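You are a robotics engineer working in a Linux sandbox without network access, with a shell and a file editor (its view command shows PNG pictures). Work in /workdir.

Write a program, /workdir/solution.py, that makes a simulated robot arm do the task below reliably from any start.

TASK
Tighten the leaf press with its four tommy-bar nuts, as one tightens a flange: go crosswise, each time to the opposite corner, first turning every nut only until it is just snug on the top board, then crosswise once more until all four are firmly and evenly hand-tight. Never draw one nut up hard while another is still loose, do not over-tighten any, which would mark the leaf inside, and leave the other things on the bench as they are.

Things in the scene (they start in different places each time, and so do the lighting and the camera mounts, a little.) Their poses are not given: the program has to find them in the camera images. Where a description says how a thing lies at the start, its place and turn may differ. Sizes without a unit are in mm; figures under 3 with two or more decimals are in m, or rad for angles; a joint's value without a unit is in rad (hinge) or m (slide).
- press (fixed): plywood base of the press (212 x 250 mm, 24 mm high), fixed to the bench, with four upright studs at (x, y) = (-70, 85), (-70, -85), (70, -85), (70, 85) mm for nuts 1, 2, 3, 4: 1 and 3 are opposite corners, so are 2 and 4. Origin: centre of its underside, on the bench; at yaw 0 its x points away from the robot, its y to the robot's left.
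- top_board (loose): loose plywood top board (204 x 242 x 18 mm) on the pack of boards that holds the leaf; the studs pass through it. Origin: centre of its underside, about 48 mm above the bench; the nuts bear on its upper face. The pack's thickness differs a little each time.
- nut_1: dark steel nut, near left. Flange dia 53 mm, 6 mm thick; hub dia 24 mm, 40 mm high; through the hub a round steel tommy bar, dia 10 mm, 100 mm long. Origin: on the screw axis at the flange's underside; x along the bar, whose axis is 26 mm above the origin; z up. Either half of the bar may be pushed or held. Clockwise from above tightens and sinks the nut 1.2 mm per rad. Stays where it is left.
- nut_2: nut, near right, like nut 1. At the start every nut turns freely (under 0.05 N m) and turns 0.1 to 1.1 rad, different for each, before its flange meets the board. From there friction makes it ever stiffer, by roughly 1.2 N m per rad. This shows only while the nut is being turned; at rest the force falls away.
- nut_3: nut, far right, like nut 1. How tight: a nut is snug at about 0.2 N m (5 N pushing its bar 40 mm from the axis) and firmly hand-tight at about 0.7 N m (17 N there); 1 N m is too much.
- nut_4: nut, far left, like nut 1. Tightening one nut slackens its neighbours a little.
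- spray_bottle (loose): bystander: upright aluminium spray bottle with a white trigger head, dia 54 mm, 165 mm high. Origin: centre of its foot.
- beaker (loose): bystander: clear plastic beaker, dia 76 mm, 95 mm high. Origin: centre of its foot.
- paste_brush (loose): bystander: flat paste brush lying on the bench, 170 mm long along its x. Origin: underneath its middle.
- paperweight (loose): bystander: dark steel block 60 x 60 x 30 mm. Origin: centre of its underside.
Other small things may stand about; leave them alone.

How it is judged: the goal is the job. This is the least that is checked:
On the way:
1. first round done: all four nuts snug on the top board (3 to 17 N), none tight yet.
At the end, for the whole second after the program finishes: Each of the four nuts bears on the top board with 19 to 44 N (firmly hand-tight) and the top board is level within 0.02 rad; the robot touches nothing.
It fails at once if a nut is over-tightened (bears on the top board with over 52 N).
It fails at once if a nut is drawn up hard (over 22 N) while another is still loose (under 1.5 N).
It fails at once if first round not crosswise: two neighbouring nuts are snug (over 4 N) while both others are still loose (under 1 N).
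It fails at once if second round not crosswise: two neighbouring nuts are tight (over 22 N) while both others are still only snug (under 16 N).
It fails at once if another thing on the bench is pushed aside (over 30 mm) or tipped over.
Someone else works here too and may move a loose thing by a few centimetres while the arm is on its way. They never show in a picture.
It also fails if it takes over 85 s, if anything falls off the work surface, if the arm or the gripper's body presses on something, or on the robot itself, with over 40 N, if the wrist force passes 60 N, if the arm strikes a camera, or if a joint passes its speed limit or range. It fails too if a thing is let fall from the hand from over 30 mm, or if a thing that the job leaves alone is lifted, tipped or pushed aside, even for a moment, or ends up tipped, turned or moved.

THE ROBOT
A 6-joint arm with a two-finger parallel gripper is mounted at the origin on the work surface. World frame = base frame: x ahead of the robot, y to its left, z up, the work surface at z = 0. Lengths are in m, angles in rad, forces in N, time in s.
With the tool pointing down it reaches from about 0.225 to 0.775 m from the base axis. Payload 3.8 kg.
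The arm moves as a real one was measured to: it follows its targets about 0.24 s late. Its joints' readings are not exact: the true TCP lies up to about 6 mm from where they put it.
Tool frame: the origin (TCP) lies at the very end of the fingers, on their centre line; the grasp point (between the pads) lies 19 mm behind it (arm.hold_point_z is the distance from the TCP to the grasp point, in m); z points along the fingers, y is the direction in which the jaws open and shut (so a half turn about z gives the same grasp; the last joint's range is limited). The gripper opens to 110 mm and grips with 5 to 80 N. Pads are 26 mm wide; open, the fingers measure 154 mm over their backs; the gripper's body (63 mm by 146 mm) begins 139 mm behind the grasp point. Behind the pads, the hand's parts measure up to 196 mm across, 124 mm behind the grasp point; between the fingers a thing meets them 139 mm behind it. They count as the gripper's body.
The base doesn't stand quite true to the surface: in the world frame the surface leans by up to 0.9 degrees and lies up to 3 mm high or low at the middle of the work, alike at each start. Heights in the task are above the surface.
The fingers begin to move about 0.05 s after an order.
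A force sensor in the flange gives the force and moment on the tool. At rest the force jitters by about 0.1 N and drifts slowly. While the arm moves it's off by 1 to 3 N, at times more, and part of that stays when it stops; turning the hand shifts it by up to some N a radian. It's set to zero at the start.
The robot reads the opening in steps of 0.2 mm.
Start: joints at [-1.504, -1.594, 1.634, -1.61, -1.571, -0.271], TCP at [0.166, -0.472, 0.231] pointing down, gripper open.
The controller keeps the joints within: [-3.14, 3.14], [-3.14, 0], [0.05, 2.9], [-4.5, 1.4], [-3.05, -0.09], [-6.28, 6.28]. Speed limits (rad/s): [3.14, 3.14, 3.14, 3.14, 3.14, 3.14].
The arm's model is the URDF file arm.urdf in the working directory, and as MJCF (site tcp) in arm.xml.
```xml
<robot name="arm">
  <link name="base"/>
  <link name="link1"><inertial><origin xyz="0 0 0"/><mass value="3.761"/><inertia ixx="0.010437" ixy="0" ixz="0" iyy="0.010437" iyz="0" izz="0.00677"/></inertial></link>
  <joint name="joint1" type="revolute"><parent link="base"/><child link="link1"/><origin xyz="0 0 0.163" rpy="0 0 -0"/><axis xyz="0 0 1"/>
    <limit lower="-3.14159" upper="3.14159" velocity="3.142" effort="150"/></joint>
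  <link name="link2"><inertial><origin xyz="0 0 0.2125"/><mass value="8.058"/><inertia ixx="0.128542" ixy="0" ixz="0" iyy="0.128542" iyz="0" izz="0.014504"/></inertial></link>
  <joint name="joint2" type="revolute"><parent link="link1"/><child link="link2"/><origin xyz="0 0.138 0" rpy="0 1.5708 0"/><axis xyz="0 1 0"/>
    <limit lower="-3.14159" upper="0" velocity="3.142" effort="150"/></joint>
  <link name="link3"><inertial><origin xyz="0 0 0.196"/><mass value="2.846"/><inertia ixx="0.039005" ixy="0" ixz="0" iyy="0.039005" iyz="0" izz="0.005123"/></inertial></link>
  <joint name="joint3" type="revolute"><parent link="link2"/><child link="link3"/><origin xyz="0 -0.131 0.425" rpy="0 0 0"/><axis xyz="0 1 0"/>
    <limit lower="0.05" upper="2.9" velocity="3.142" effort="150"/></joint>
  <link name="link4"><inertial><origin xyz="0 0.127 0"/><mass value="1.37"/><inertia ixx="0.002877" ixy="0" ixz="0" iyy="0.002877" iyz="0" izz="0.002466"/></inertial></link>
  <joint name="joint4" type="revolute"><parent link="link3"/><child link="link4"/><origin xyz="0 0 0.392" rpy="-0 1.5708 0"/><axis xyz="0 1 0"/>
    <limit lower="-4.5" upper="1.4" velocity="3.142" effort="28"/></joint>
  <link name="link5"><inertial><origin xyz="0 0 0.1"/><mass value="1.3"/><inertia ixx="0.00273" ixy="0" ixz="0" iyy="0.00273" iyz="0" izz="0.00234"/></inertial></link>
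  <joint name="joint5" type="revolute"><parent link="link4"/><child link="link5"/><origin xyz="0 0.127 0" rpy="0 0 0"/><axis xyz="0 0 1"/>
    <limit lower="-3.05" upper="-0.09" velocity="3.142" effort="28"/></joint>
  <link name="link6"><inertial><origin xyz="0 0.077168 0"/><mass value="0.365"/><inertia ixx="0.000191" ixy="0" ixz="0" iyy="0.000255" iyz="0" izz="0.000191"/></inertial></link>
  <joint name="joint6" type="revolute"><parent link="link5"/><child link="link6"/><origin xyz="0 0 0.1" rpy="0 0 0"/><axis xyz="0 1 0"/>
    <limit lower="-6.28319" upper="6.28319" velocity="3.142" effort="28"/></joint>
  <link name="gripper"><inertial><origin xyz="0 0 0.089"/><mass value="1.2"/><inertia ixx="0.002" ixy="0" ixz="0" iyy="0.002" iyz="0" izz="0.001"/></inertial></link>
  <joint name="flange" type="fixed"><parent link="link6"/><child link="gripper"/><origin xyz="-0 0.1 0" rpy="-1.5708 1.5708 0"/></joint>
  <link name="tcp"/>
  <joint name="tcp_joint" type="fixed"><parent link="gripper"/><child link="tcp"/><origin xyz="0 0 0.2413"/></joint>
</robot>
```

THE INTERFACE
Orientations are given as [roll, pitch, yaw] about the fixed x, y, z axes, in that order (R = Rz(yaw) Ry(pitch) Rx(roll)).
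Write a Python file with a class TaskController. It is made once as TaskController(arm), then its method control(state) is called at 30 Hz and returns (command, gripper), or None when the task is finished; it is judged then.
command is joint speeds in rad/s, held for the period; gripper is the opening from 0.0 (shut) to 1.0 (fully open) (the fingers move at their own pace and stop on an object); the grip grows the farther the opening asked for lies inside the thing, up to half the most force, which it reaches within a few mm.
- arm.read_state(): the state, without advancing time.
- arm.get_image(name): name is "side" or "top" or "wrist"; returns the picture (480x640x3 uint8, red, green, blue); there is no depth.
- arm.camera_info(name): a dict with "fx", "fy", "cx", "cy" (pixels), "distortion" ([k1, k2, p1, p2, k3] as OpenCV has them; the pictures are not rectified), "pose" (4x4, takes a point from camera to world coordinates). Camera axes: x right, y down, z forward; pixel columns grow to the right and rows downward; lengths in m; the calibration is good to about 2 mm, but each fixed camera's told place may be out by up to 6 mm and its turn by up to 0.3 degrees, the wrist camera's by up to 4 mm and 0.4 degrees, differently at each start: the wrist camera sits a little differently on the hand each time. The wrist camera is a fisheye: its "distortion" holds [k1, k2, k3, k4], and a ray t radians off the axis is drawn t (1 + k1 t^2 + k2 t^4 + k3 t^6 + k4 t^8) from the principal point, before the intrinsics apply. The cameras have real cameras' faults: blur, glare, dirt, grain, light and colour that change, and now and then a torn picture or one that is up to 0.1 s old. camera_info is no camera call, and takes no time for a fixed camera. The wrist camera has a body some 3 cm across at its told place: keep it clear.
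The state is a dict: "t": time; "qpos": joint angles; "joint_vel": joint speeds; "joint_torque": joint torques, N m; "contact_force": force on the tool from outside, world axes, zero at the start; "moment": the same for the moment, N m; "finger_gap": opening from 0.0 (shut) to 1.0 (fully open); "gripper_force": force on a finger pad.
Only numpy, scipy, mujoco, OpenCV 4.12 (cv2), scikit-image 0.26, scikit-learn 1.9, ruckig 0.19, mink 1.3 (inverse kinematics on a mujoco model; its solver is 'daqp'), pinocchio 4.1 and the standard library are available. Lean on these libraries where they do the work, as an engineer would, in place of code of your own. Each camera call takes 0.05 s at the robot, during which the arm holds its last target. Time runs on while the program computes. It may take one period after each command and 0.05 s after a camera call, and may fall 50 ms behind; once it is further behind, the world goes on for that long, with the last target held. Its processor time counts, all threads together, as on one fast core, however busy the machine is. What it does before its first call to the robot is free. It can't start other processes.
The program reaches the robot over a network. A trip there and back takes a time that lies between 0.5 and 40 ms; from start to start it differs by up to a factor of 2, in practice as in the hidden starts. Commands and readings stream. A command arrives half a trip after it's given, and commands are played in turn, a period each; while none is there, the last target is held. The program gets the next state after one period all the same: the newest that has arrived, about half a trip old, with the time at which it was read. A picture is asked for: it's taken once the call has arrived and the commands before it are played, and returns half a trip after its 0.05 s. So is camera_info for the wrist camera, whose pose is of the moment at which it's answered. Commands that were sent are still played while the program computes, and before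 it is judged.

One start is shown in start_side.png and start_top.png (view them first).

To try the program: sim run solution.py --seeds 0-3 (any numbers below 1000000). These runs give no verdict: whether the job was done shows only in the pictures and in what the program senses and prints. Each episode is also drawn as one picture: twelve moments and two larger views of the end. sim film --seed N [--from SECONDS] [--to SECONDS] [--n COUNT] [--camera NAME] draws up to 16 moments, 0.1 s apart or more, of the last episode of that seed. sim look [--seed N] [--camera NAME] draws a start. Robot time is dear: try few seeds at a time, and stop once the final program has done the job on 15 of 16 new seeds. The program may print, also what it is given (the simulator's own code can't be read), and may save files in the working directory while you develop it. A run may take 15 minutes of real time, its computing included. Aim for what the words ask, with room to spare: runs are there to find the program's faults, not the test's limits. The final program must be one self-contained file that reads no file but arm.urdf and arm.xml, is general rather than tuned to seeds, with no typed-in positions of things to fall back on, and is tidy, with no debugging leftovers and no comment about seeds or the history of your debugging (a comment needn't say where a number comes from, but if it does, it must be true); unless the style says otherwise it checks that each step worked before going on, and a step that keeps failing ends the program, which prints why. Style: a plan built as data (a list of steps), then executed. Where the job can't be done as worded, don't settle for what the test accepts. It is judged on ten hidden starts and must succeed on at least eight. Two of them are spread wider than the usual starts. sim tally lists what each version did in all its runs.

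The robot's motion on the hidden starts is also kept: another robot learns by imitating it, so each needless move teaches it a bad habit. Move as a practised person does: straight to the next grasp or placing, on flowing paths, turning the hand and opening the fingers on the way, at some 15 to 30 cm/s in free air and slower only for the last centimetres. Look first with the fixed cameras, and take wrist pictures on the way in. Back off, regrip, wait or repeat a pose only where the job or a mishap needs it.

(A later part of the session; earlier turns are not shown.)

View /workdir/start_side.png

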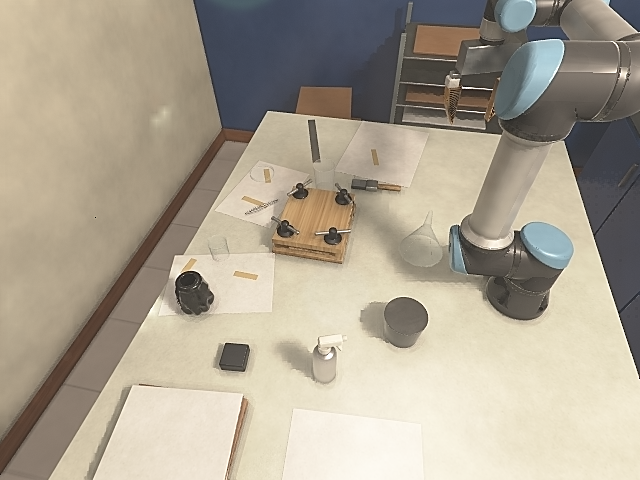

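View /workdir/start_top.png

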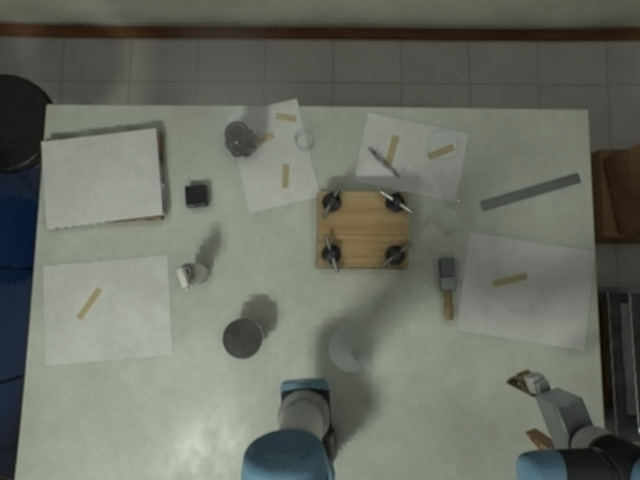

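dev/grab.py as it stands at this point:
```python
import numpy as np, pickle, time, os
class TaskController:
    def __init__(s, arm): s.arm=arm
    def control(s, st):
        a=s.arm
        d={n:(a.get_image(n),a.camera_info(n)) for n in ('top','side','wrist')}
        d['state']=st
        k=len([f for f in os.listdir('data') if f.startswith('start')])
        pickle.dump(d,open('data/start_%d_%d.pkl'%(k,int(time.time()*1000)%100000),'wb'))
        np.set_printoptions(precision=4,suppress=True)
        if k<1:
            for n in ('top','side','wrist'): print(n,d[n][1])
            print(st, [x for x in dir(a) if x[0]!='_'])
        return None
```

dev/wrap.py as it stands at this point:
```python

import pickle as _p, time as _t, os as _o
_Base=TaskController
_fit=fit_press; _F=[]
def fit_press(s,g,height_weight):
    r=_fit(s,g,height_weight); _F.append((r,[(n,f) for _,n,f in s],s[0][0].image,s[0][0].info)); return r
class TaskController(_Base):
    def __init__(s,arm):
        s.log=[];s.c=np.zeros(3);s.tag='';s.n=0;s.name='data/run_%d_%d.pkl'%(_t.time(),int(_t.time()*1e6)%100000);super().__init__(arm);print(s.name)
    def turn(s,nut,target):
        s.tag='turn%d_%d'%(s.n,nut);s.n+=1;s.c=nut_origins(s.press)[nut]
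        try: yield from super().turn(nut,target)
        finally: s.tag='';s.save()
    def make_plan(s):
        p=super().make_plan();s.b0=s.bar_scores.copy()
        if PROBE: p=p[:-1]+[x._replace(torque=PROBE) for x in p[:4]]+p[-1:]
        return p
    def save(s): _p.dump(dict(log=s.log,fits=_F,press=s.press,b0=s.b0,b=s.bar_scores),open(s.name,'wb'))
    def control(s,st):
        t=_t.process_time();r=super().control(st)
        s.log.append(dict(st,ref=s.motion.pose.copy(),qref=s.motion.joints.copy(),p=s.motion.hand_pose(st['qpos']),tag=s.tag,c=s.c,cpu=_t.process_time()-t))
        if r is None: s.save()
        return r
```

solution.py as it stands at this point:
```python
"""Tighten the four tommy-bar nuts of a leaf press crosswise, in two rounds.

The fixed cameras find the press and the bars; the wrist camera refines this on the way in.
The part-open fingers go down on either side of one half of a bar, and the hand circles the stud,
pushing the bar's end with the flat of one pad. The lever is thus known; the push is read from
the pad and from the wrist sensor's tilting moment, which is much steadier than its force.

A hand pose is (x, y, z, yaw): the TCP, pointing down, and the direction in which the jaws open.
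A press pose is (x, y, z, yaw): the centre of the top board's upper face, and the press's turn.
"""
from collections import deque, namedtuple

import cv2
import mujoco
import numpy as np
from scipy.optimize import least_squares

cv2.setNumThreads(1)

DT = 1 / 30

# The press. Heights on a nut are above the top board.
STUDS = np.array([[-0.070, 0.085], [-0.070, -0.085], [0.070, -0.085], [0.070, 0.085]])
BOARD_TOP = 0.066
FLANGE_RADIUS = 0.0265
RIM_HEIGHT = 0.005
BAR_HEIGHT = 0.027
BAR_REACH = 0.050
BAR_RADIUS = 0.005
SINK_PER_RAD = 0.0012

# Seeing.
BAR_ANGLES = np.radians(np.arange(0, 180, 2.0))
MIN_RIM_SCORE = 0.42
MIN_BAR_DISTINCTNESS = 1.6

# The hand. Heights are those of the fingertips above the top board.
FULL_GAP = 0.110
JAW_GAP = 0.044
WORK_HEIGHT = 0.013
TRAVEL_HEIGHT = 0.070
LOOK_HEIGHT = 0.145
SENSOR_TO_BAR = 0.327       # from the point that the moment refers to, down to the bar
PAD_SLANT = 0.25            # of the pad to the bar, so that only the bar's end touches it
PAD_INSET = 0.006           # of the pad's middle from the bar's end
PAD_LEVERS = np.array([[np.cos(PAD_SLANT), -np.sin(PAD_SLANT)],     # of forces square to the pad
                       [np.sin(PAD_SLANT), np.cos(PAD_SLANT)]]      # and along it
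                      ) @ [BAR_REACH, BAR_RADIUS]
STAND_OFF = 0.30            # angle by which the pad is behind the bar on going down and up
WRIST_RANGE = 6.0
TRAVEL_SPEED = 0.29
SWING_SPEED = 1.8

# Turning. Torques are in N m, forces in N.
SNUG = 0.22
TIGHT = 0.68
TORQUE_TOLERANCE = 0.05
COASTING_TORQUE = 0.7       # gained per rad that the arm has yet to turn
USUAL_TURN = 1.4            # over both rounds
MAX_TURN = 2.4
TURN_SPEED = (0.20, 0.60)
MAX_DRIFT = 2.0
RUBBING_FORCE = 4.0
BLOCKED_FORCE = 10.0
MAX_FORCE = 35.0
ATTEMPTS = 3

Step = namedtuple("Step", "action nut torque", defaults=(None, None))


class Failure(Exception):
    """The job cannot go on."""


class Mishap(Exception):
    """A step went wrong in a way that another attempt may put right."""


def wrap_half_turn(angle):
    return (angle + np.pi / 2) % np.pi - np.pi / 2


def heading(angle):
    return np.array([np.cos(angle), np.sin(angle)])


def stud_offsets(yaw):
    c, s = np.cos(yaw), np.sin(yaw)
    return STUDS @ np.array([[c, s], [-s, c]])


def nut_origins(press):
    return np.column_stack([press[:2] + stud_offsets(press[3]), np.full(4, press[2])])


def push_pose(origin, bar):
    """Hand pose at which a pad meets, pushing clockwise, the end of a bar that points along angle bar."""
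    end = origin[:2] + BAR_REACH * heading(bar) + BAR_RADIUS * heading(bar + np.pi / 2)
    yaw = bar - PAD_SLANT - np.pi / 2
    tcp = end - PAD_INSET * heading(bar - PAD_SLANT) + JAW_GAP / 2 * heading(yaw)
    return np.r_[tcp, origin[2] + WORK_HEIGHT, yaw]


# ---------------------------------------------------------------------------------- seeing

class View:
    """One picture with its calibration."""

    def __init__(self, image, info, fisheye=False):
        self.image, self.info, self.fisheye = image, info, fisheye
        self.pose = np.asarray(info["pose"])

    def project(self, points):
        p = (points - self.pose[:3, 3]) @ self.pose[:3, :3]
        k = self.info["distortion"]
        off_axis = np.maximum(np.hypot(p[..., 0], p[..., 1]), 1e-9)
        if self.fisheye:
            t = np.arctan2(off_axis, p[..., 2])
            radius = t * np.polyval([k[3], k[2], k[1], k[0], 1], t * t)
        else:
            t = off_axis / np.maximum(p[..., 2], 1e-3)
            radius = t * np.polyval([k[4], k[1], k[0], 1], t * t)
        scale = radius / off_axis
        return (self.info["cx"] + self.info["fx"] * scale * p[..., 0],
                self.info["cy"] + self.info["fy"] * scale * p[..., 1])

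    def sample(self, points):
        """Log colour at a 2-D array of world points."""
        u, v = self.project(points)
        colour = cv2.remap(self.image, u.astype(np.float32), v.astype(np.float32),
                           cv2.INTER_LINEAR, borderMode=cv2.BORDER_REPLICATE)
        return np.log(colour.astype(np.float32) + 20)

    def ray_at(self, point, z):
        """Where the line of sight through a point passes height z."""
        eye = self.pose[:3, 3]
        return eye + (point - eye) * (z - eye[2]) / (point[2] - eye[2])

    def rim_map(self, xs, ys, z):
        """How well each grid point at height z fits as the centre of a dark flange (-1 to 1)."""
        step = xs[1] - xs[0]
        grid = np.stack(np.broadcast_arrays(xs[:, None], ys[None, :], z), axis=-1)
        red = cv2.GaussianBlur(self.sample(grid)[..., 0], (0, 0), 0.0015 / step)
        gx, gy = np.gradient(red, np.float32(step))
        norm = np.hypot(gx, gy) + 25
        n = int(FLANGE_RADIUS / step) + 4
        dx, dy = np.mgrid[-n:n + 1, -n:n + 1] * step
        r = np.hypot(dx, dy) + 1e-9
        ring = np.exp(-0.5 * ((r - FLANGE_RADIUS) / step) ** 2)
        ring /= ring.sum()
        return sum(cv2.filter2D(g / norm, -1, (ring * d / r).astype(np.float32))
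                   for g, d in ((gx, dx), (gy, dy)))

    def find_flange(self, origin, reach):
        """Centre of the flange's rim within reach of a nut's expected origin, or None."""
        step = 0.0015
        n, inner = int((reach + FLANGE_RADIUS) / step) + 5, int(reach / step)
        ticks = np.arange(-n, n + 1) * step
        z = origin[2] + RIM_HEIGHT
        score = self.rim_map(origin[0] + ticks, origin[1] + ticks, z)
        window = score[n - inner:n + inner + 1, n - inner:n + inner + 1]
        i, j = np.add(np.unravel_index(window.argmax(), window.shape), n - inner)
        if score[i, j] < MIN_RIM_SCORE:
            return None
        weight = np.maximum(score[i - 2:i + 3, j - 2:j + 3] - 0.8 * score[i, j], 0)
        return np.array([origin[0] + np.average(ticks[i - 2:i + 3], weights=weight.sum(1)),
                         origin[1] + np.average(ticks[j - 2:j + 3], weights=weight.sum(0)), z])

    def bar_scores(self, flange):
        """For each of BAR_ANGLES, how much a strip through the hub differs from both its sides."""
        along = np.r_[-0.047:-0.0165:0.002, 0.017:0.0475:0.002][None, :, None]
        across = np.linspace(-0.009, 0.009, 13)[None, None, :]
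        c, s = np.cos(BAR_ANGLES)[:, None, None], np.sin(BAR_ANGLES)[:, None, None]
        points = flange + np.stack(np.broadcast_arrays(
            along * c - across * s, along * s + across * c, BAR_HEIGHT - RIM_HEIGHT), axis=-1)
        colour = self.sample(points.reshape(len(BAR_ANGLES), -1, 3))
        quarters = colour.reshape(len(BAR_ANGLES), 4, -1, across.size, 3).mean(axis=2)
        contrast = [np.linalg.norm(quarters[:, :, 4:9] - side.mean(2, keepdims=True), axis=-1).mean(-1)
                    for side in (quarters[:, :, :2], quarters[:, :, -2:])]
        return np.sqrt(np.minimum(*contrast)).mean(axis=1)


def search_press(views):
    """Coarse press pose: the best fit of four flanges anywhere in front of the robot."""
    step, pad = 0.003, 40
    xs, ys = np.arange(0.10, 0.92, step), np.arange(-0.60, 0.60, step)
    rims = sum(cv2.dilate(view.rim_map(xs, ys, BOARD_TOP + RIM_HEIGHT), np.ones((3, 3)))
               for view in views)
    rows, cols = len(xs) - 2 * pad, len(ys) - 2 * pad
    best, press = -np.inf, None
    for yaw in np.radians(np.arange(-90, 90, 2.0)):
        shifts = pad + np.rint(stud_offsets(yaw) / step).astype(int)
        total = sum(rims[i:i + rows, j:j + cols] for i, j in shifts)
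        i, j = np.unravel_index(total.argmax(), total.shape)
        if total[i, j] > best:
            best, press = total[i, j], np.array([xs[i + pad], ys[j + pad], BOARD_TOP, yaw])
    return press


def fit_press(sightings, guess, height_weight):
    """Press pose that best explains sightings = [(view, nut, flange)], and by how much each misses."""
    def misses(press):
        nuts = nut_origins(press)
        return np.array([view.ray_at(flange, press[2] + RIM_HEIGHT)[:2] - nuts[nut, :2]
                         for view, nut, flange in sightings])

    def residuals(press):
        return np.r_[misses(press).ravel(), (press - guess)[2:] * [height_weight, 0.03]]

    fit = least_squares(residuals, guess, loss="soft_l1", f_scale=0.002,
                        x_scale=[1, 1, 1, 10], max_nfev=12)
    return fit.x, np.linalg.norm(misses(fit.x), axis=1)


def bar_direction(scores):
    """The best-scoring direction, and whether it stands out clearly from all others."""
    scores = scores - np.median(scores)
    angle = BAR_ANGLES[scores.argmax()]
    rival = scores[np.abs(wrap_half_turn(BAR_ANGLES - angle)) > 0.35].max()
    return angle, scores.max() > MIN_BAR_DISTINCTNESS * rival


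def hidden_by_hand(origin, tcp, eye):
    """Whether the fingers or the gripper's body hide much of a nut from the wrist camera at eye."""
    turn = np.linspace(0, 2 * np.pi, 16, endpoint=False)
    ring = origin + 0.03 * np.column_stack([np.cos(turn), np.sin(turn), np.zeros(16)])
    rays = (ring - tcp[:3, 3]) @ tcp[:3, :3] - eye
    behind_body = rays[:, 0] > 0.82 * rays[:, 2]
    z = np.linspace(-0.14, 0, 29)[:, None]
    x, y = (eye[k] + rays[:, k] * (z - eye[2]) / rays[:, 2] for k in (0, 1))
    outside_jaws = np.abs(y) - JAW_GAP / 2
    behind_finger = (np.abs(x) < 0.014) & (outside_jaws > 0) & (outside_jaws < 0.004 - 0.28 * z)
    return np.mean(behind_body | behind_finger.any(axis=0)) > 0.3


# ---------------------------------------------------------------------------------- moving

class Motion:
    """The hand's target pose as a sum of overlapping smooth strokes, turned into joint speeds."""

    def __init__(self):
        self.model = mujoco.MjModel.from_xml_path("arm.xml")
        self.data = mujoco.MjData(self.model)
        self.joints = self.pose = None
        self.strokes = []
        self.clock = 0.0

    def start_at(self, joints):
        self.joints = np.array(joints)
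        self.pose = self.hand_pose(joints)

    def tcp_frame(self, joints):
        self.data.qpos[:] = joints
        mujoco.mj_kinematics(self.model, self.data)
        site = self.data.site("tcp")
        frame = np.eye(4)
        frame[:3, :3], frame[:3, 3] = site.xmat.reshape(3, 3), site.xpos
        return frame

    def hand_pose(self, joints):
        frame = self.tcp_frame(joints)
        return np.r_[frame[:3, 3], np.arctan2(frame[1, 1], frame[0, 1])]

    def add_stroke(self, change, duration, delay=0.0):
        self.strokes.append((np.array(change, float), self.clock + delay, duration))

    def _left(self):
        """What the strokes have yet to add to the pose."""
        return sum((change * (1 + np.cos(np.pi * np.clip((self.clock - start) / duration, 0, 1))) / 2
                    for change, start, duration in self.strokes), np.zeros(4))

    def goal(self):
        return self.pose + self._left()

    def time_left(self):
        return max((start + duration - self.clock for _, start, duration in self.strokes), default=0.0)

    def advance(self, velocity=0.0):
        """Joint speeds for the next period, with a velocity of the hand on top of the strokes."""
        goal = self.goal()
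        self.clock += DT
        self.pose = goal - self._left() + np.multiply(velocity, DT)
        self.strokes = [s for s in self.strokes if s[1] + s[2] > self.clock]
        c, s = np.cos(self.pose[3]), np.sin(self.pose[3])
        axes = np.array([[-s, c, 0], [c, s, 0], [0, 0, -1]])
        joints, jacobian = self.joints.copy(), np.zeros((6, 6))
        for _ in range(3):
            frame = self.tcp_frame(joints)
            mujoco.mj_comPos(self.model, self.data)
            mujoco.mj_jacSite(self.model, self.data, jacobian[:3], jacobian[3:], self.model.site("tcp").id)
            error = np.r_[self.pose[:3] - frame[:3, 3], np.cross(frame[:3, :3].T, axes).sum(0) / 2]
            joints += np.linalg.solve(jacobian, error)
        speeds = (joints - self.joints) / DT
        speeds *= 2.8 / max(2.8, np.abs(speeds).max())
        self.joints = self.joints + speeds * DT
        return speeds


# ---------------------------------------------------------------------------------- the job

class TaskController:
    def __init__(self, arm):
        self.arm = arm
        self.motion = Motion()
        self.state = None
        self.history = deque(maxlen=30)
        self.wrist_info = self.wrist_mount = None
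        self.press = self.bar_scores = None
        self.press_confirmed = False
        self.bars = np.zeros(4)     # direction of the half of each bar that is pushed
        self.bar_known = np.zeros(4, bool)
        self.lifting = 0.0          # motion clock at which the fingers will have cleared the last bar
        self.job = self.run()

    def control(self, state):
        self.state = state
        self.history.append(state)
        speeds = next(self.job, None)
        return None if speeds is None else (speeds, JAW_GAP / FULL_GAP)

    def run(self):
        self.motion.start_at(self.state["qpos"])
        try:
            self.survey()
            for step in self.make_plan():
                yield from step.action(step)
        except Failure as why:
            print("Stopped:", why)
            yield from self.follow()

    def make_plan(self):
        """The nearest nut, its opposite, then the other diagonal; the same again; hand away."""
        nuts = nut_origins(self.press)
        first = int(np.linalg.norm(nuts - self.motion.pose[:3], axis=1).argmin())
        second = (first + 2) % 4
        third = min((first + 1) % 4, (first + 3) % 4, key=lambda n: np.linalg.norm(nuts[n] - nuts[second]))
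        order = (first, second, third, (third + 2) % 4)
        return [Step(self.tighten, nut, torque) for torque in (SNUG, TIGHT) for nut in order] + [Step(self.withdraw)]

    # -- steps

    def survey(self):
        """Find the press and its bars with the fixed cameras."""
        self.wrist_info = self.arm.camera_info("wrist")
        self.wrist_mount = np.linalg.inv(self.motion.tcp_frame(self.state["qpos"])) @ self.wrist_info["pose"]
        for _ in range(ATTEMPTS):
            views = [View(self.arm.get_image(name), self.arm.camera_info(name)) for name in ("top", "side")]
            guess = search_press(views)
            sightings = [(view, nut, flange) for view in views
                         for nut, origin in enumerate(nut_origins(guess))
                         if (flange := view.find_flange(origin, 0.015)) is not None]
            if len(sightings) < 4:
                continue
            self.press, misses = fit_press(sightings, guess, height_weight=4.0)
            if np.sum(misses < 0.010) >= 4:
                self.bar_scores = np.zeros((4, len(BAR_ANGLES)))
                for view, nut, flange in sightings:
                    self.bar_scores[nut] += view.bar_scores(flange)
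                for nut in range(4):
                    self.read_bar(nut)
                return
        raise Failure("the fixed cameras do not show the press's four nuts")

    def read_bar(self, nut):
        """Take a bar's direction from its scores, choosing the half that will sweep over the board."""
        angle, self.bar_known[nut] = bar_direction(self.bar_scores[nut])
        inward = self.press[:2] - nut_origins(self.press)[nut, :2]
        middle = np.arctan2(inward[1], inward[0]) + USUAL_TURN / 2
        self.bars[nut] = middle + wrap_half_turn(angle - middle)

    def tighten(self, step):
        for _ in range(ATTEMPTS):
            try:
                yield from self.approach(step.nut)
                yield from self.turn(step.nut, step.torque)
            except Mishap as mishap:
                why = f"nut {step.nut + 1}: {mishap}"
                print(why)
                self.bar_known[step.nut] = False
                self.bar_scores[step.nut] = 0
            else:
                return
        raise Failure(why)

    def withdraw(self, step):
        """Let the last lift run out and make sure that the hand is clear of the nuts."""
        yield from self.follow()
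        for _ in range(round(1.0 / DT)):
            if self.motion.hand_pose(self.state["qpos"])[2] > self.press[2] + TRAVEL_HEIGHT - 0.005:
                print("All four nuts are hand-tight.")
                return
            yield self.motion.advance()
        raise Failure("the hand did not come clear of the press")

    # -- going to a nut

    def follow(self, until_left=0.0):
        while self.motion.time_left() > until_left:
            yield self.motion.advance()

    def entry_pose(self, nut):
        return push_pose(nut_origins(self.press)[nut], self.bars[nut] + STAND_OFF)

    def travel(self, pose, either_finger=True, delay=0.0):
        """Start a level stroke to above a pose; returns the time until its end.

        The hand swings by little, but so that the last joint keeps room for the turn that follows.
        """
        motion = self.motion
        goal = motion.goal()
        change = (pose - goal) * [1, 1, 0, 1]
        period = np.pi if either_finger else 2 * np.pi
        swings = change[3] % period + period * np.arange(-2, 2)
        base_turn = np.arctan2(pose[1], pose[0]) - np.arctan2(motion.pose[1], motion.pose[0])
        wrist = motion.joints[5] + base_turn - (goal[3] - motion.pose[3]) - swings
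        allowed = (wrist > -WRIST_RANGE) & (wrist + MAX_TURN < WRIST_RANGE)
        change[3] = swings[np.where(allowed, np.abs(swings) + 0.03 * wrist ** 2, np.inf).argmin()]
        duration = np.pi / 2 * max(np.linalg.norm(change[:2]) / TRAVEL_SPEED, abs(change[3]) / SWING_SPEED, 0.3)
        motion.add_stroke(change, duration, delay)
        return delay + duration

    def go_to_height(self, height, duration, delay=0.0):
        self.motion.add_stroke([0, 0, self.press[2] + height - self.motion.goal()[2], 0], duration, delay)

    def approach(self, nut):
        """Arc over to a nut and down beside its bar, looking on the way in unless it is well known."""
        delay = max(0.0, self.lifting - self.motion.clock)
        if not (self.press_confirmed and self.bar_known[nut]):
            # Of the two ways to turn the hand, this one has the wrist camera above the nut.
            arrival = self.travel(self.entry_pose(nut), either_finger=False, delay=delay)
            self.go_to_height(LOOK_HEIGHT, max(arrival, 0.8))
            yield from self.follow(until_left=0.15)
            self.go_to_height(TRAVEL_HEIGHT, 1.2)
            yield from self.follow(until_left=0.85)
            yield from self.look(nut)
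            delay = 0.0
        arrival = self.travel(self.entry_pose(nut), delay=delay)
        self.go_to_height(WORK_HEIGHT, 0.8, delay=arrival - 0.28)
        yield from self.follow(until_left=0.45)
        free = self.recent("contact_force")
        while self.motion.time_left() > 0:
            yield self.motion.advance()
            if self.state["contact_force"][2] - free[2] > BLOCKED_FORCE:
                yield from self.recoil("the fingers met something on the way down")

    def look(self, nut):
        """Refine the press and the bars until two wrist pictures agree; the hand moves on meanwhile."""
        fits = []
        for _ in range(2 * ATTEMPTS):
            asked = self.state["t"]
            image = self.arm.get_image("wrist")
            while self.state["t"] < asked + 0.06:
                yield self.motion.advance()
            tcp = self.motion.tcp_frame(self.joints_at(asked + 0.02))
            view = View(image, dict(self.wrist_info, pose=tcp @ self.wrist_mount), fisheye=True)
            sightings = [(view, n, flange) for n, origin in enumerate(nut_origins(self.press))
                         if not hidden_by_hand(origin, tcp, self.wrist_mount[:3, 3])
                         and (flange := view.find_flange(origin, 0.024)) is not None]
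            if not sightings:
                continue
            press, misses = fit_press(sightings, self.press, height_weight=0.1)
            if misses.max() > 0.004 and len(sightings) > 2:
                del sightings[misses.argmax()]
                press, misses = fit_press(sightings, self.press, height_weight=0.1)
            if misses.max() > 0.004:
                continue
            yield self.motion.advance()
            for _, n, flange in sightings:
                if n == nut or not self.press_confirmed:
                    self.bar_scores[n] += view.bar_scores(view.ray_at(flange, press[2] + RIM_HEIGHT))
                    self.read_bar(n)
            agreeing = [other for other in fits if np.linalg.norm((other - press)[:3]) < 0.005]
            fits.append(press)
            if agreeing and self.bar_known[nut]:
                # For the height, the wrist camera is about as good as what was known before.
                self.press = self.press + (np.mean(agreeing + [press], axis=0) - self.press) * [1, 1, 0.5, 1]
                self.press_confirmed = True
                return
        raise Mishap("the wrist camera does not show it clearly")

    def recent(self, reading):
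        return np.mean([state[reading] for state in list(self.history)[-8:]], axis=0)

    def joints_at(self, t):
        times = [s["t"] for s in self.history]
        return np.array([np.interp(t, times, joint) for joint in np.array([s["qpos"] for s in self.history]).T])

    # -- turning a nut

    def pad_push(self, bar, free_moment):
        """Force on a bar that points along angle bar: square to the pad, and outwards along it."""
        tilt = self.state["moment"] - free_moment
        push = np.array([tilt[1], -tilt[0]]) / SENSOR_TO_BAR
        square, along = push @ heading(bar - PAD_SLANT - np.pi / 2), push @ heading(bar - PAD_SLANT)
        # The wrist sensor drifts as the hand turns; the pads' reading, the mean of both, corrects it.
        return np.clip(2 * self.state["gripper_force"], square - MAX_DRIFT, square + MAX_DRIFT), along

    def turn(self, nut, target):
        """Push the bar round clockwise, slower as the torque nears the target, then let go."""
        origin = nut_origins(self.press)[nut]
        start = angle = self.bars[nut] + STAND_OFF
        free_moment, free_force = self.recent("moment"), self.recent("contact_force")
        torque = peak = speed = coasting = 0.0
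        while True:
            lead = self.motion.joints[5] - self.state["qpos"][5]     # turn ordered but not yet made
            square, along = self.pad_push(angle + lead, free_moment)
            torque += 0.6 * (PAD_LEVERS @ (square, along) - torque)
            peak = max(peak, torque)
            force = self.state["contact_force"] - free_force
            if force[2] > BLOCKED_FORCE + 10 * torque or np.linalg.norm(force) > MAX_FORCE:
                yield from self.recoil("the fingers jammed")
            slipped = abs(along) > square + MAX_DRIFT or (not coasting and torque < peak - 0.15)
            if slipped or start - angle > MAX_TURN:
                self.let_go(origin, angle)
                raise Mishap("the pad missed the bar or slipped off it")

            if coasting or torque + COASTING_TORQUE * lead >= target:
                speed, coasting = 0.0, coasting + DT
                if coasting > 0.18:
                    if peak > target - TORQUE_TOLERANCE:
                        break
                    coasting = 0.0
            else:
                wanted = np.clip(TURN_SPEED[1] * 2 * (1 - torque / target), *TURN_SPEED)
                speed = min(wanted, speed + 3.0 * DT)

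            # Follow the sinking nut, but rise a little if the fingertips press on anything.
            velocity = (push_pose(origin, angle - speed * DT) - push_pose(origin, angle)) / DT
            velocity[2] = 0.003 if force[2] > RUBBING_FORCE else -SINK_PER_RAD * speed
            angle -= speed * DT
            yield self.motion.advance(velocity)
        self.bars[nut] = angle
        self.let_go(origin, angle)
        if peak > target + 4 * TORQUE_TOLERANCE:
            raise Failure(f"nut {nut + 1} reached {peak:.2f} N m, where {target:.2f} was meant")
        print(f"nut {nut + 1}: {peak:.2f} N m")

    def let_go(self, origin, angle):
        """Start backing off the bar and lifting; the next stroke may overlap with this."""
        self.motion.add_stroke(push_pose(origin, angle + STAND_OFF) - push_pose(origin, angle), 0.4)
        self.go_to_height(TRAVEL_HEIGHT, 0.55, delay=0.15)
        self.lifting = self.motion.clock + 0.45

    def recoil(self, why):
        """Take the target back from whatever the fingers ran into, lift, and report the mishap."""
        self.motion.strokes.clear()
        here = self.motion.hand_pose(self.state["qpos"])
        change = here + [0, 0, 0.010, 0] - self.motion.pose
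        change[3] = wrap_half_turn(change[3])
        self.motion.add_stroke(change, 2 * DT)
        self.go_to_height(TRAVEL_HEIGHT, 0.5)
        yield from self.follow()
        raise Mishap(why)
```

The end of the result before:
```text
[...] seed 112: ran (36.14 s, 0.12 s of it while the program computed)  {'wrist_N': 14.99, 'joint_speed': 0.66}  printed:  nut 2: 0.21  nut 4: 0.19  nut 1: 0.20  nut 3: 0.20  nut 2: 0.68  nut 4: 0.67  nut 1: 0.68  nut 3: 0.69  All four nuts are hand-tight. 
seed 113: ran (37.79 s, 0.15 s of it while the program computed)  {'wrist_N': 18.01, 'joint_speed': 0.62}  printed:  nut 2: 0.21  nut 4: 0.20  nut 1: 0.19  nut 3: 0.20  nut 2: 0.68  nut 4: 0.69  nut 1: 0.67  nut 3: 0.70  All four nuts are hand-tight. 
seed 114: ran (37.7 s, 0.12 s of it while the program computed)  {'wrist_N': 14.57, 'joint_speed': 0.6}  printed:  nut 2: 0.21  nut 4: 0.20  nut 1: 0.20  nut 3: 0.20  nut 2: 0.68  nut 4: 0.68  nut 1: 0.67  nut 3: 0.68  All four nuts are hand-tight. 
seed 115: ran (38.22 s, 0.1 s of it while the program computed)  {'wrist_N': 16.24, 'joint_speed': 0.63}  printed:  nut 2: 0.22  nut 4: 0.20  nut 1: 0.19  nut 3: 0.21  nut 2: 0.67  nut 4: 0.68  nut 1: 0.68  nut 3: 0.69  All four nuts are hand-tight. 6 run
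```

```bash
cd /workdir; mkdir -p data/s0; mv data/start* data/s0; sim run dev/grab.py --seeds 110 >/dev/null; cat > dev/t2.py <<'E'
import sys; sys.path.insert(0,'.')
import solution; from solution import *
import pickle,glob
d=pickle.load(open(glob.glob('data/start*')[0],'rb')); V=[View(*d[c]) for c in('top','side')]
cv2.imwrite('pics/w.png',np.hstack([v.image for v in V])[...,::-1])
for vs in (V,V[:1],V[1:]):
    p=search_press(vs);print(p)
    for v in V:
        for o in nut_origins(p):
            t=np.arange(-.06,.06,.0015);print(v.rim_map(o[0]+t,o[1]+t,.071)[30:51,30:51].max().round(2),end=' ')
    print()
E
python dev/t2.py
```

View /workdir/pics/w.png

```text
[0.55       0.012      0.066      0.31415927]
0.56 0.5 0.57 0.57 0.61 0.56 0.65 0.61 
[0.541      0.015      0.066      0.31415927]
0.56 0.5 0.57 0.57 0.47 0.29 0.34 0.34 
[5.62000000e-01 5.55111512e-16 6.60000000e-02 3.14159265e-01]
0.52 0.49 0.55 0.52 0.61 0.56 0.65 0.61
```

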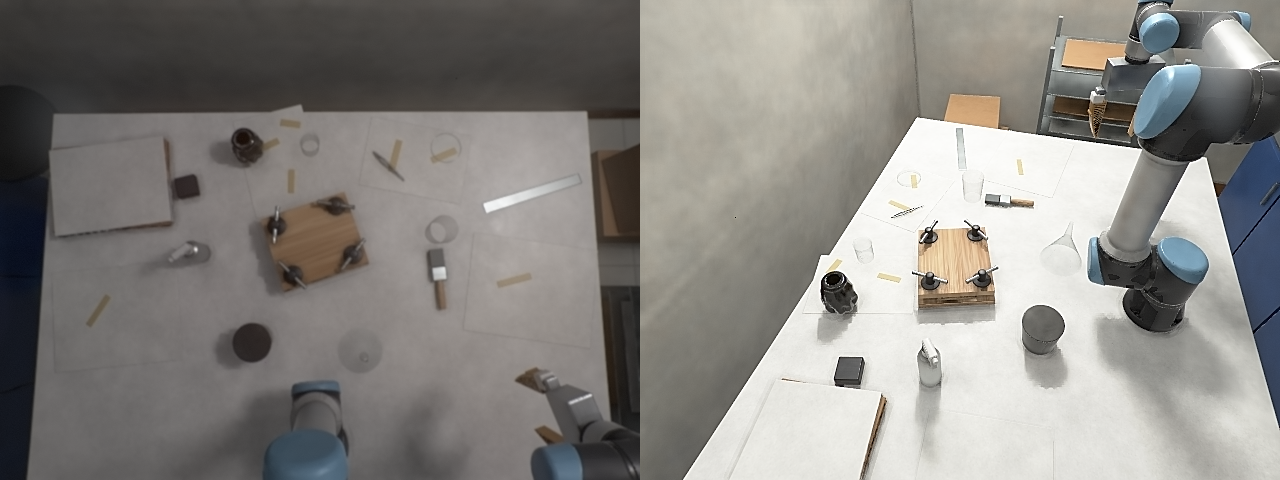

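```bash
cd /workdir; python - <<'E'
s=open('solution.py').read()
def rep(a,b,n=1):
    global s
    assert s.count(a)==n,a
    s=s.replace(a,b)
i=s.index('def search_press');j=s.index('def fit_press')
s=s[:i]+'''def search_press(views):
    """Coarse press pose in each view: the best common fit of four flanges in front of the robot."""
    step, pad = 0.003, 40
    slack = round(FIXED_CAMERA_ERROR / step)
    window = np.ones((2 * slack + 1, 2 * slack + 1))
    xs, ys = np.arange(0.10, 0.92, step), np.arange(-0.60, 0.60, step)
    rims = [cv2.dilate(view.rim_map(xs, ys, BOARD_TOP + RIM_HEIGHT), np.ones((2, 2))) for view in views]
    rows, cols = len(xs) - 2 * pad, len(ys) - 2 * pad

    def patterns(yaw):
        shifts = pad + np.rint(stud_offsets(yaw) / step).astype(int)
        each = [sum(rim[i:i + rows, j:j + cols] for i, j in shifts) for rim in rims]
        return each, sum(cv2.dilate(score, window) for score in each)

    yaw = max(np.radians(np.arange(-90, 90, 3.0)), key=lambda yaw: patterns(yaw)[1].max())
    each, common = patterns(yaw)
    near = cv2.dilate((common == common.max()).astype(np.uint8), window)
    cells = [np.unravel_index((score * near).argmax(), score.shape) for score in each]
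    return [np.array([xs[i + pad], ys[j + pad], BOARD_TOP, yaw]) for i, j in cells]


'''+s[j:]
rep("def fit_press(sightings, guess, height_weight):","def fit_press(sightings, guess, height_weight, usual_miss):")
rep("f_scale=0.002","f_scale=usual_miss")
rep("height_weight=0.1)","height_weight=0.1, usual_miss=0.002)",2)
rep('''            guess = search_press(views)
            sightings = [(view, nut, flange) for view in views
''','''            guesses = search_press(views)
            sightings = [(view, nut, flange) for view, guess in zip(views, guesses)
''')
rep("view.find_flange(origin, 0.015)","view.find_flange(origin, 0.012)")
rep('''fit_press(sightings, guess, height_weight=4.0)
            if np.sum(misses < 0.010) >= 4:''','''fit_press(sightings, np.mean(guesses, axis=0),
                                           height_weight=4.0, usual_miss=FIXED_CAMERA_ERROR)
            if np.sum(misses < 1.5 * FIXED_CAMERA_ERROR) >= 4:''')
rep("origin, 0.024)","origin, 0.030)")
rep("MIN_RIM_SCORE = 0.42\n","FIXED_CAMERA_ERROR = 0.018  # how far off a fixed camera may place the press\nMIN_RIM_SCORE = 0.42\n")
open('solution.py','w').write(s)
w=open('dev/wrap.py').read().replace("def fit_press(s,g,height_weight)","def fit_press(s,g,**k)").replace("_fit(s,g,height_weight)","_fit(s,g,**k)")
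open('dev/wrap.py','w').write(w)
E
cat > dev/t3.py <<'E'
import sys; sys.path.insert(0,'.')
from solution import *
import pickle,glob,time
np.set_printoptions(precision=3,suppress=True,linewidth=170)
rng=np.random.default_rng(0)
class A:
    def __init__(s,d,blind=None,shift=0): s.d=d;s.b=blind;s.s=shift
    def get_image(s,n): return s.d[n][0]*0+200 if n==s.b else s.d[n][0]
    def camera_info(s,n):
        i=dict(s.d[n][1]);i['pose']=i['pose'].copy();i['pose'][0,3]+=s.s*{'top':-1,'side':1,'wrist':0}[n];return i
for f in sorted(glob.glob('data/s0/start*'))+glob.glob('data/start*'):
    d=pickle.load(open(f,'rb'));o=[]
    for a in (A(d),A(d,'top'),A(d,'side'),A(d,None,.006)):
        c=TaskController(a);c.state=d['state'];t=time.time()
        try: c.survey();o.append(c.press)
        except Failure: o.append(np.full(4,np.nan))
        if len(o)==1: print(c.press,np.degrees(c.bars).round()%180,c.bar_known*1,round(time.time()-t,2),end=' ')
    print([round(float(np.linalg.norm((x-o[0])[:2])*1000)) for x in o[1:]])
E
python dev/t3.py
```

```text
[ 0.567 -0.009  0.066 -0.041] [ 18. 122.  60. 152.] [1 1 1 1] 0.33 [3, 3, 0]
[ 0.604  0.004  0.066 -0.058] [ 24. 122.  58. 146.] [1 1 0 1] 0.27 [1, 1, 0]
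[0.589 0.029 0.067 0.574] [ 56. 152. 100.  22.] [1 1 1 1] 0.28 [5, 4, 0]
[ 0.583 -0.084  0.066 -0.522] [168. 106.  26. 136.] [1 1 1 1] 0.3 
Traceback (most recent call last):
  File "/workdir/dev/t3.py", line 18, in <module>
    print([round(float(np.linalg.norm((x-o[0])[:2])*1000)) for x in o[1:]])
           ~~~~~^^^^^^^^^^^^^^^^^^^^^^^^^^^^^^^^^^^^^^^^^^
ValueError: cannot convert float NaN to integer
```

```bash
cd /workdir; sed -i 's/if len(sightings) < 4:/if len(sightings) < 3:/; s/FIXED_CAMERA_ERROR) >= 4:/FIXED_CAMERA_ERROR) >= 3:/; s/the fixed cameras do not show the press.s four nuts/the fixed cameras do not show the press/' solution.py; sed -i 's/round(float(np.linalg.norm((x-o\[0\])\[:2\])\*1000))/round(float(np.linalg.norm((x-o[0])[:2])*1000),0)/' dev/t3.py; python dev/t3.py; mv data/run* data/old; sh dev/mk 0;  sim run dev/logged.py --seeds 110,109,113 | grep -v "N m$"; python dev/a3.py data/run*
```

View /workdir/pics/p.png

```text
[ 0.567 -0.009  0.066 -0.041] [ 18. 122.  60. 152.] [1 1 1 1] 0.32 [3.0, 3.0, 0.0]
[ 0.604  0.004  0.066 -0.058] [ 24. 122.  58. 146.] [1 1 0 1] 0.35 [1.0, 1.0, 0.0]
[0.589 0.029 0.067 0.574] [ 56. 152. 100.  22.] [1 1 1 1] 0.26 [5.0, 4.0, 0.0]
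[ 0.583 -0.084  0.066 -0.522] [168. 106.  26. 136.] [1 1 1 1] 0.3 [4.0, 5.0, 1.0]
[ 0.516  0.016  0.066 -0.02 ] [ 20. 118.  52. 156.] [1 1 1 1] 0.29 [1.0, 1.0, 0.0]
[ 0.588 -0.063  0.066 -0.337] [178. 102.  34. 142.] [1 1 1 1] 0.23 [3.0, 3.0, 0.0]
[ 0.561 -0.02   0.066  0.279] [ 44. 132.  72. 160.] [1 1 1 1] 0.24 [2.0, 2.0, 0.0]
[0.49  0.05  0.066 0.103] [ 32. 128.  60. 156.] [1 1 1 1] 0.32 [3.0, 3.0, 0.0]
[0.548 0.136 0.066 0.645] [ 60. 170.  92.  14.] [1 1 1 1] 0.32 [3.0, 3.0, 0.0]
[0.505 0.081 0.065 0.164] [ 36. 130.  62. 164.] [1 1 1 1] 0.33 [6.0, 5.0, 0.0]
[0.553 0.009 0.068 0.324] [ 44. 142.  78. 176.] [1 1 1 1] 0.2 [13.0, 11.0, 0.0]
seed 110: ran (40.66 s, 0.12 s of it while the program computed)
  peaks (forces smoothed over 0.04 s; joint_speed as a share of its limit): {'wrist_N': 14.4, 'joint_speed': 0.65}
  printed:
    data/run_1799217747_8687.pkl
    All four nuts are hand-tight.
seed 109: ran (39.53 s, 0.11 s of it while the program computed)
  peaks (forces smoothed over 0.04 s; joint_speed as a share of its limit): {'wrist_N': 19.21, 'joint_speed': 0.64}
  printed:
    data/run_1799217747_9868.pkl
    All four nuts are hand-tight.
seed 113: ran (37.65 s, 0.11 s of it while the program computed)
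  peaks (forces smoothed over 0.04 s; joint_speed as a share of its limit): {'wrist_N': 17.58, 'joint_speed': 0.62}
  printed:
    data/run_1799217747_5911.pkl
    All four nuts are hand-tight.
seed 109 drawn, picture: /workdir/pics/film_45_109.png
seed 110 drawn, picture: /workdir/pics/film_45_110.png
seed 113 drawn, picture: /workdir/pics/film_45_113.png
3 run
data/run_1799217747_5911.pkl q6 -0.5 3.7
   [ 0.5025 -0.1507  0.0664 -0.1539] [0, 1, 2, 3, 0, 1, 2, 3] [2.4 1.4 2.9 2.4 0.5 3.5 3.1 3.1]
   [ 0.5028 -0.1611  0.0667 -0.1694] [1, 2, 3] [0.5 0.5 0.4]
   [ 0.5024 -0.1617  0.0664 -0.1664] [0, 1, 2, 3] [0.9 0.9 0.4 0.6]
   [(16, 16, 3.3, 3.7), (128, 126, 3.0, 4.1), (56, 54, 1.9, 1.9), (148, 144, 1.9, 2.8)]
    0.24/0.35/1.31 0.21/0.27/1.33 0.22/0.23/1.41 0.26/0.44/1.43 0.67/0.25/0.62 0.69/0.25/0.74 0.68/0.25/0.80 0.72/0.23/0.63
data/run_1799217747_8687.pkl q6 -0.4 4.7
   [0.5534 0.0086 0.0678 0.3238] [0, 1, 2, 3, 0, 1, 2, 3] [10.7 11.2 11.4 11.8  9.  12.7 14.5  9.8]
   [0.5602 0.012  0.0698 0.3138] [1, 2, 3] [0.3 0.5 0.3]
   [0.5605 0.0124 0.0688 0.3118] [1, 2, 3] [0.4 0.5 0.4]
   [(44, 44, 3.3, 3.3), (144, 144, 3.3, 2.7), (78, 78, 2.3, 2.7), (176, 176, 6.4, 2.7)]
    0.24/0.35/1.51 0.23/0.35/1.61 0.24/0.27/1.72 0.23/0.35/1.55 0.67/0.25/0.65 0.69/0.24/0.69 0.70/0.25/0.69 0.69/0.25/0.68
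data/run_1799217747_9868.pkl q6 -0.3 4.3
   [ 0.544   0.0044  0.0643 -0.248 ] [0, 1, 2, 3, 0, 1, 2, 3] [ 8.   9.5  8.2  7.1 10.1  7.5  7.6  7.6]
   [ 0.5492 -0.0037  0.0673 -0.2596] [1, 2, 3] [0.2 0.3 0.3]
   [ 0.5495 -0.0039  0.0685 -0.2627] [1, 2, 3] [0.6 0.7 0.5]
   [(2, 2, 4.5, 4.5), (119, 119, 4.7, 3.4), (42, 40, 4.6, 3.5), (140, 140, 4.7, 2.4)]
    0.26/0.41/1.57 0.20/0.25/1.53 0.22/0.20/1.43 0.26/0.45/1.49 0.69/0.25/0.60 0.67/0.25/0.78 0.69/0.25/0.79 0.72/0.23/0.62
```

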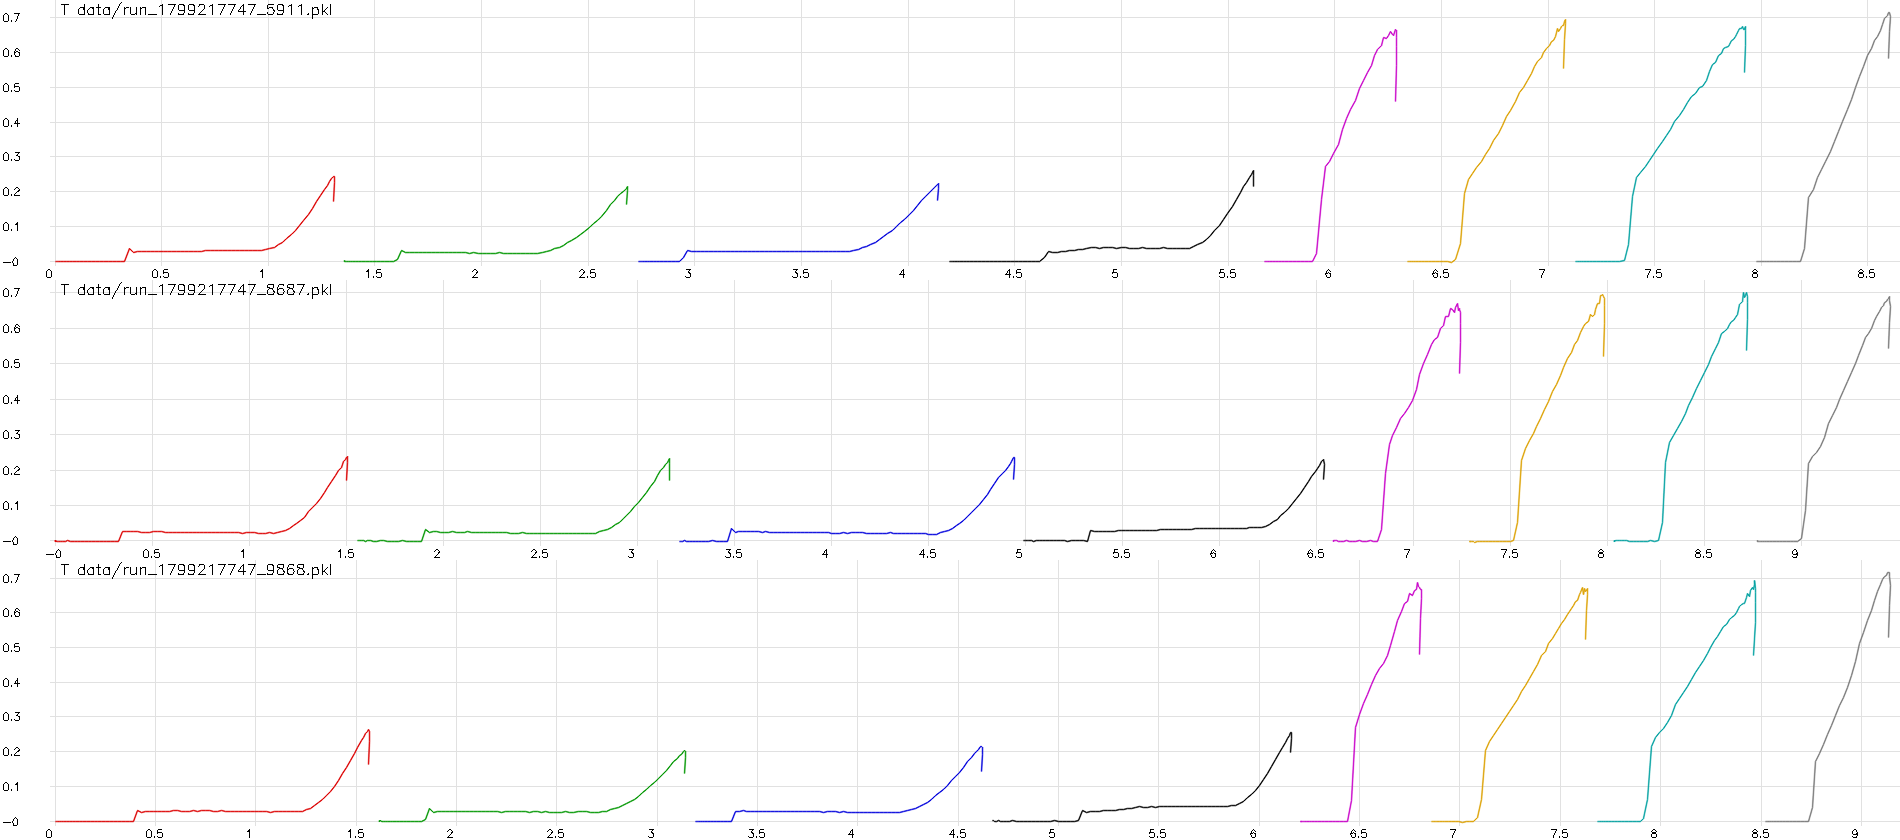

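```bash
cd /workdir; for r in 200-203 204-207 208-211 212-215; do sim run solution.py --seeds $r; done > dev/final.txt; grep -v drawn dev/final.txt | sed 's/peaks (.*limit)://; s/ N m$//; s/, 0.* s of it.*/)/; s/  */ /g' | tr '\n' ' ' | sed 's/seed /\nseed /g'; echo; sim tally solution.py; grep drawn dev/final.txt | tail -4
```

```text

seed 200: ran (38.96 s)  {'wrist_N': 14.74, 'joint_speed': 0.65}  printed:  nut 2: 0.21  nut 4: 0.20  nut 1: 0.19  nut 3: 0.19  nut 2: 0.67  nut 4: 0.67  nut 1: 0.68  nut 3: 0.70  All four nuts are hand-tight. 
seed 201: ran (41.62 s)  {'wrist_N': 14.29, 'joint_speed': 0.62}  printed:  nut 2: 0.21  nut 4: 0.19  nut 1: 0.21  nut 3: 0.19  nut 2: 0.67  nut 4: 0.66  nut 1: 0.68  nut 3: 0.67  All four nuts are hand-tight. 
seed 202: ran (38.57 s)  {'wrist_N': 14.74, 'joint_speed': 0.61}  printed:  nut 2: 0.20  nut 4: 0.21  nut 1: 0.21  nut 3: 0.20  nut 2: 0.67  nut 4: 0.68  nut 1: 0.68  nut 3: 0.69  All four nuts are hand-tight. 
seed 203: ran (37.44 s)  {'wrist_N': 14.41, 'joint_speed': 0.63}  printed:  nut 2: 0.20  nut 4: 0.20  nut 1: 0.19  nut 3: 0.19  nut 2: 0.66  nut 4: 0.67  nut 1: 0.68  nut 3: 0.68  All four nuts are hand-tight. 4 run 
seed 204: ran (41.85 s)  {'wrist_N': 14.86, 'joint_speed': 0.64}  printed:  nut 2: 0.20  nut 4: 0.19  nut 1: 0.20  nut 3: 0.21  nut 2: 0.68  nut 4: 0.68  nut 1: 0.69  nut 3: 0.68  All four nuts are hand-tight. 
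seed 205: ran (37.98 s)  {'wrist_N': 16.79, 'joint_speed': 0.63}  printed:  nut 2: 0.21  nut 4: 0.21  nut 1: 0.19  nut 3: 0.20  nut 2: 0.68  nut 4: 0.68  nut 1: 0.67  nut 3: 0.70  All four nuts are hand-tight. 
seed 206: ran (36.28 s)  {'wrist_N': 14.77, 'joint_speed': 0.65}  printed:  nut 2: 0.22  nut 4: 0.19  nut 1: 0.19  nut 3: 0.20  nut 2: 0.68  nut 4: 0.68  nut 1: 0.67  nut 3: 0.69  All four nuts are hand-tight. 
seed 207: ran (37.56 s)  {'wrist_N': 16.52, 'joint_speed': 0.64}  printed:  nut 2: 0.22  nut 4: 0.19  nut 1: 0.19  nut 3: 0.21  nut 2: 0.68  nut 4: 0.68  nut 1: 0.67  nut 3: 0.71  All four nuts are hand-tight. 4 run 
seed 208: ran (37.09 s)  {'wrist_N': 17.28, 'joint_speed': 0.67}  printed:  nut 2: 0.22  nut 4: 0.18  nut 1: 0.20  nut 3: 0.21  nut 2: 0.69  nut 4: 0.66  nut 1: 0.66  nut 3: 0.71  All four nuts are hand-tight. 
seed 209: ran (37.27 s)  {'wrist_N': 14.53, 'joint_speed': 0.65}  printed:  nut 2: 0.21  nut 4: 0.20  nut 1: 0.19  nut 3: 0.21  nut 2: 0.68  nut 4: 0.68  nut 1: 0.68  nut 3: 0.68  All four nuts are hand-tight. 
seed 210: ran (37.08 s)  {'wrist_N': 14.42, 'joint_speed': 0.64}  printed:  nut 2: 0.22  nut 4: 0.19  nut 1: 0.20  nut 3: 0.19  nut 2: 0.65  nut 4: 0.68  nut 1: 0.67  nut 3: 0.68  All four nuts are hand-tight. 
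seed 211: ran (37.43 s)  {'wrist_N': 15.28, 'joint_speed': 0.64}  printed:  nut 2: 0.20  nut 4: 0.19  nut 1: 0.20  nut 3: 0.20  nut 2: 0.70  nut 4: 0.67  nut 1: 0.67  nut 3: 0.70  All four nuts are hand-tight. 4 run 
seed 212: ran (34.73 s)  {'wrist_N': 14.59, 'joint_speed': 0.57}  printed:  nut 2: 0.19  nut 4: 0.22  nut 1: 0.22  nut 3: 0.20  nut 2: 0.68  nut 4: 0.68  nut 1: 0.68  nut 3: 0.67  All four nuts are hand-tight. 
seed 213: ran (37.55 s)  {'wrist_N': 15.03, 'joint_speed': 0.63}  printed:  nut 2: 0.21  nut 4: 0.19  nut 1: 0.20  nut 3: 0.20  nut 2: 0.68  nut 4: 0.67  nut 1: 0.67  nut 3: 0.70  All four nuts are hand-tight. 
seed 214: ran (35.12 s)  {'wrist_N': 14.85, 'joint_speed': 0.62}  printed:  nut 2: 0.20  nut 4: 0.19  nut 1: 0.20  nut 3: 0.20  nut 2: 0.67  nut 4: 0.67  nut 1: 0.67  nut 3: 0.68  All four nuts are hand-tight. 
seed 215: ran (37.48 s)  {'wrist_N': 14.53, 'joint_speed': 0.57}  printed:  nut 2: 0.21  nut 4: 0.21  nut 1: 0.20  nut 3: 0.20  nut 2: 0.67  nut 4: 0.67  nut 1: 0.68  nut 3: 0.68  All four nuts are hand-tight. 4 run 
versions 1-1: 11 runs
version 2, dev/exp.py: 1 runs, on seeds 2; peak wrist force 60 N, highest fall 0 mm, largest shift of a thing to be left alone 0 mm
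version 3, dev/exp.py: 1 runs, on seeds 2; peak wrist force 50 N, highest fall 0 mm, largest shift of a thing to be left alone 0 mm
version 4, dev/logged.py: 1 runs, on seeds 2; peak wrist force 8 N, highest fall 0 mm, largest shift of a thing to be left alone 0 mm
version 5, dev/exp.py: 1 runs, on seeds 2; peak wrist force 29 N, highest fall 0 mm, largest shift of a thing to be left alone 0 mm
version 6, dev/logged.py: 1 runs, on seeds 2; peak wrist force 21 N, highest fall 0 mm, largest shift of a thing to be left alone 0 mm
version 7, dev/logged.py: 4 runs, on seeds 5-8; peak wrist force 20 N, highest fall 0 mm, largest shift of a thing to be left alone 0 mm
version 8, dev/logged.py: 4 runs, on seeds 5,20-22; peak wrist force 18 N, highest fall 0 mm, largest shift of a thing to be left alone 0 mm
version 9, dev/logged.py: 1 runs, on seeds 22; peak wrist force 20 N, highest fall 0 mm, largest shift of a thing to be left alone 0 mm
version 10, dev/logged.py: 1 runs, on seeds 22; peak wrist force 26 N, highest fall 0 mm, largest shift of a thing to be left alone 0 mm
version 11, solution.py: 16 runs, on seeds 100-115; peak wrist force 19 N, highest fall 0 mm, largest shift of a thing to be left alone 0 mm
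version 12, dev/logged.py: 3 runs, on seeds 109-110,113; peak wrist force 19 N, highest fall 0 mm, largest shift of a thing to be left alone 0 mm
version 13, solution.py as it stands: 16 runs, on seeds 200-215; peak wrist force 17 N, highest fall 0 mm, largest shift of a thing to be left alone 0 mm
seed 212 drawn, picture: /workdir/pics/film_61_212.png
seed 213 drawn, picture: /workdir/pics/film_61_213.png
seed 214 drawn, picture: /workdir/pics/film_61_214.png
seed 215 drawn, picture: /workdir/pics/film_61_215.png
```

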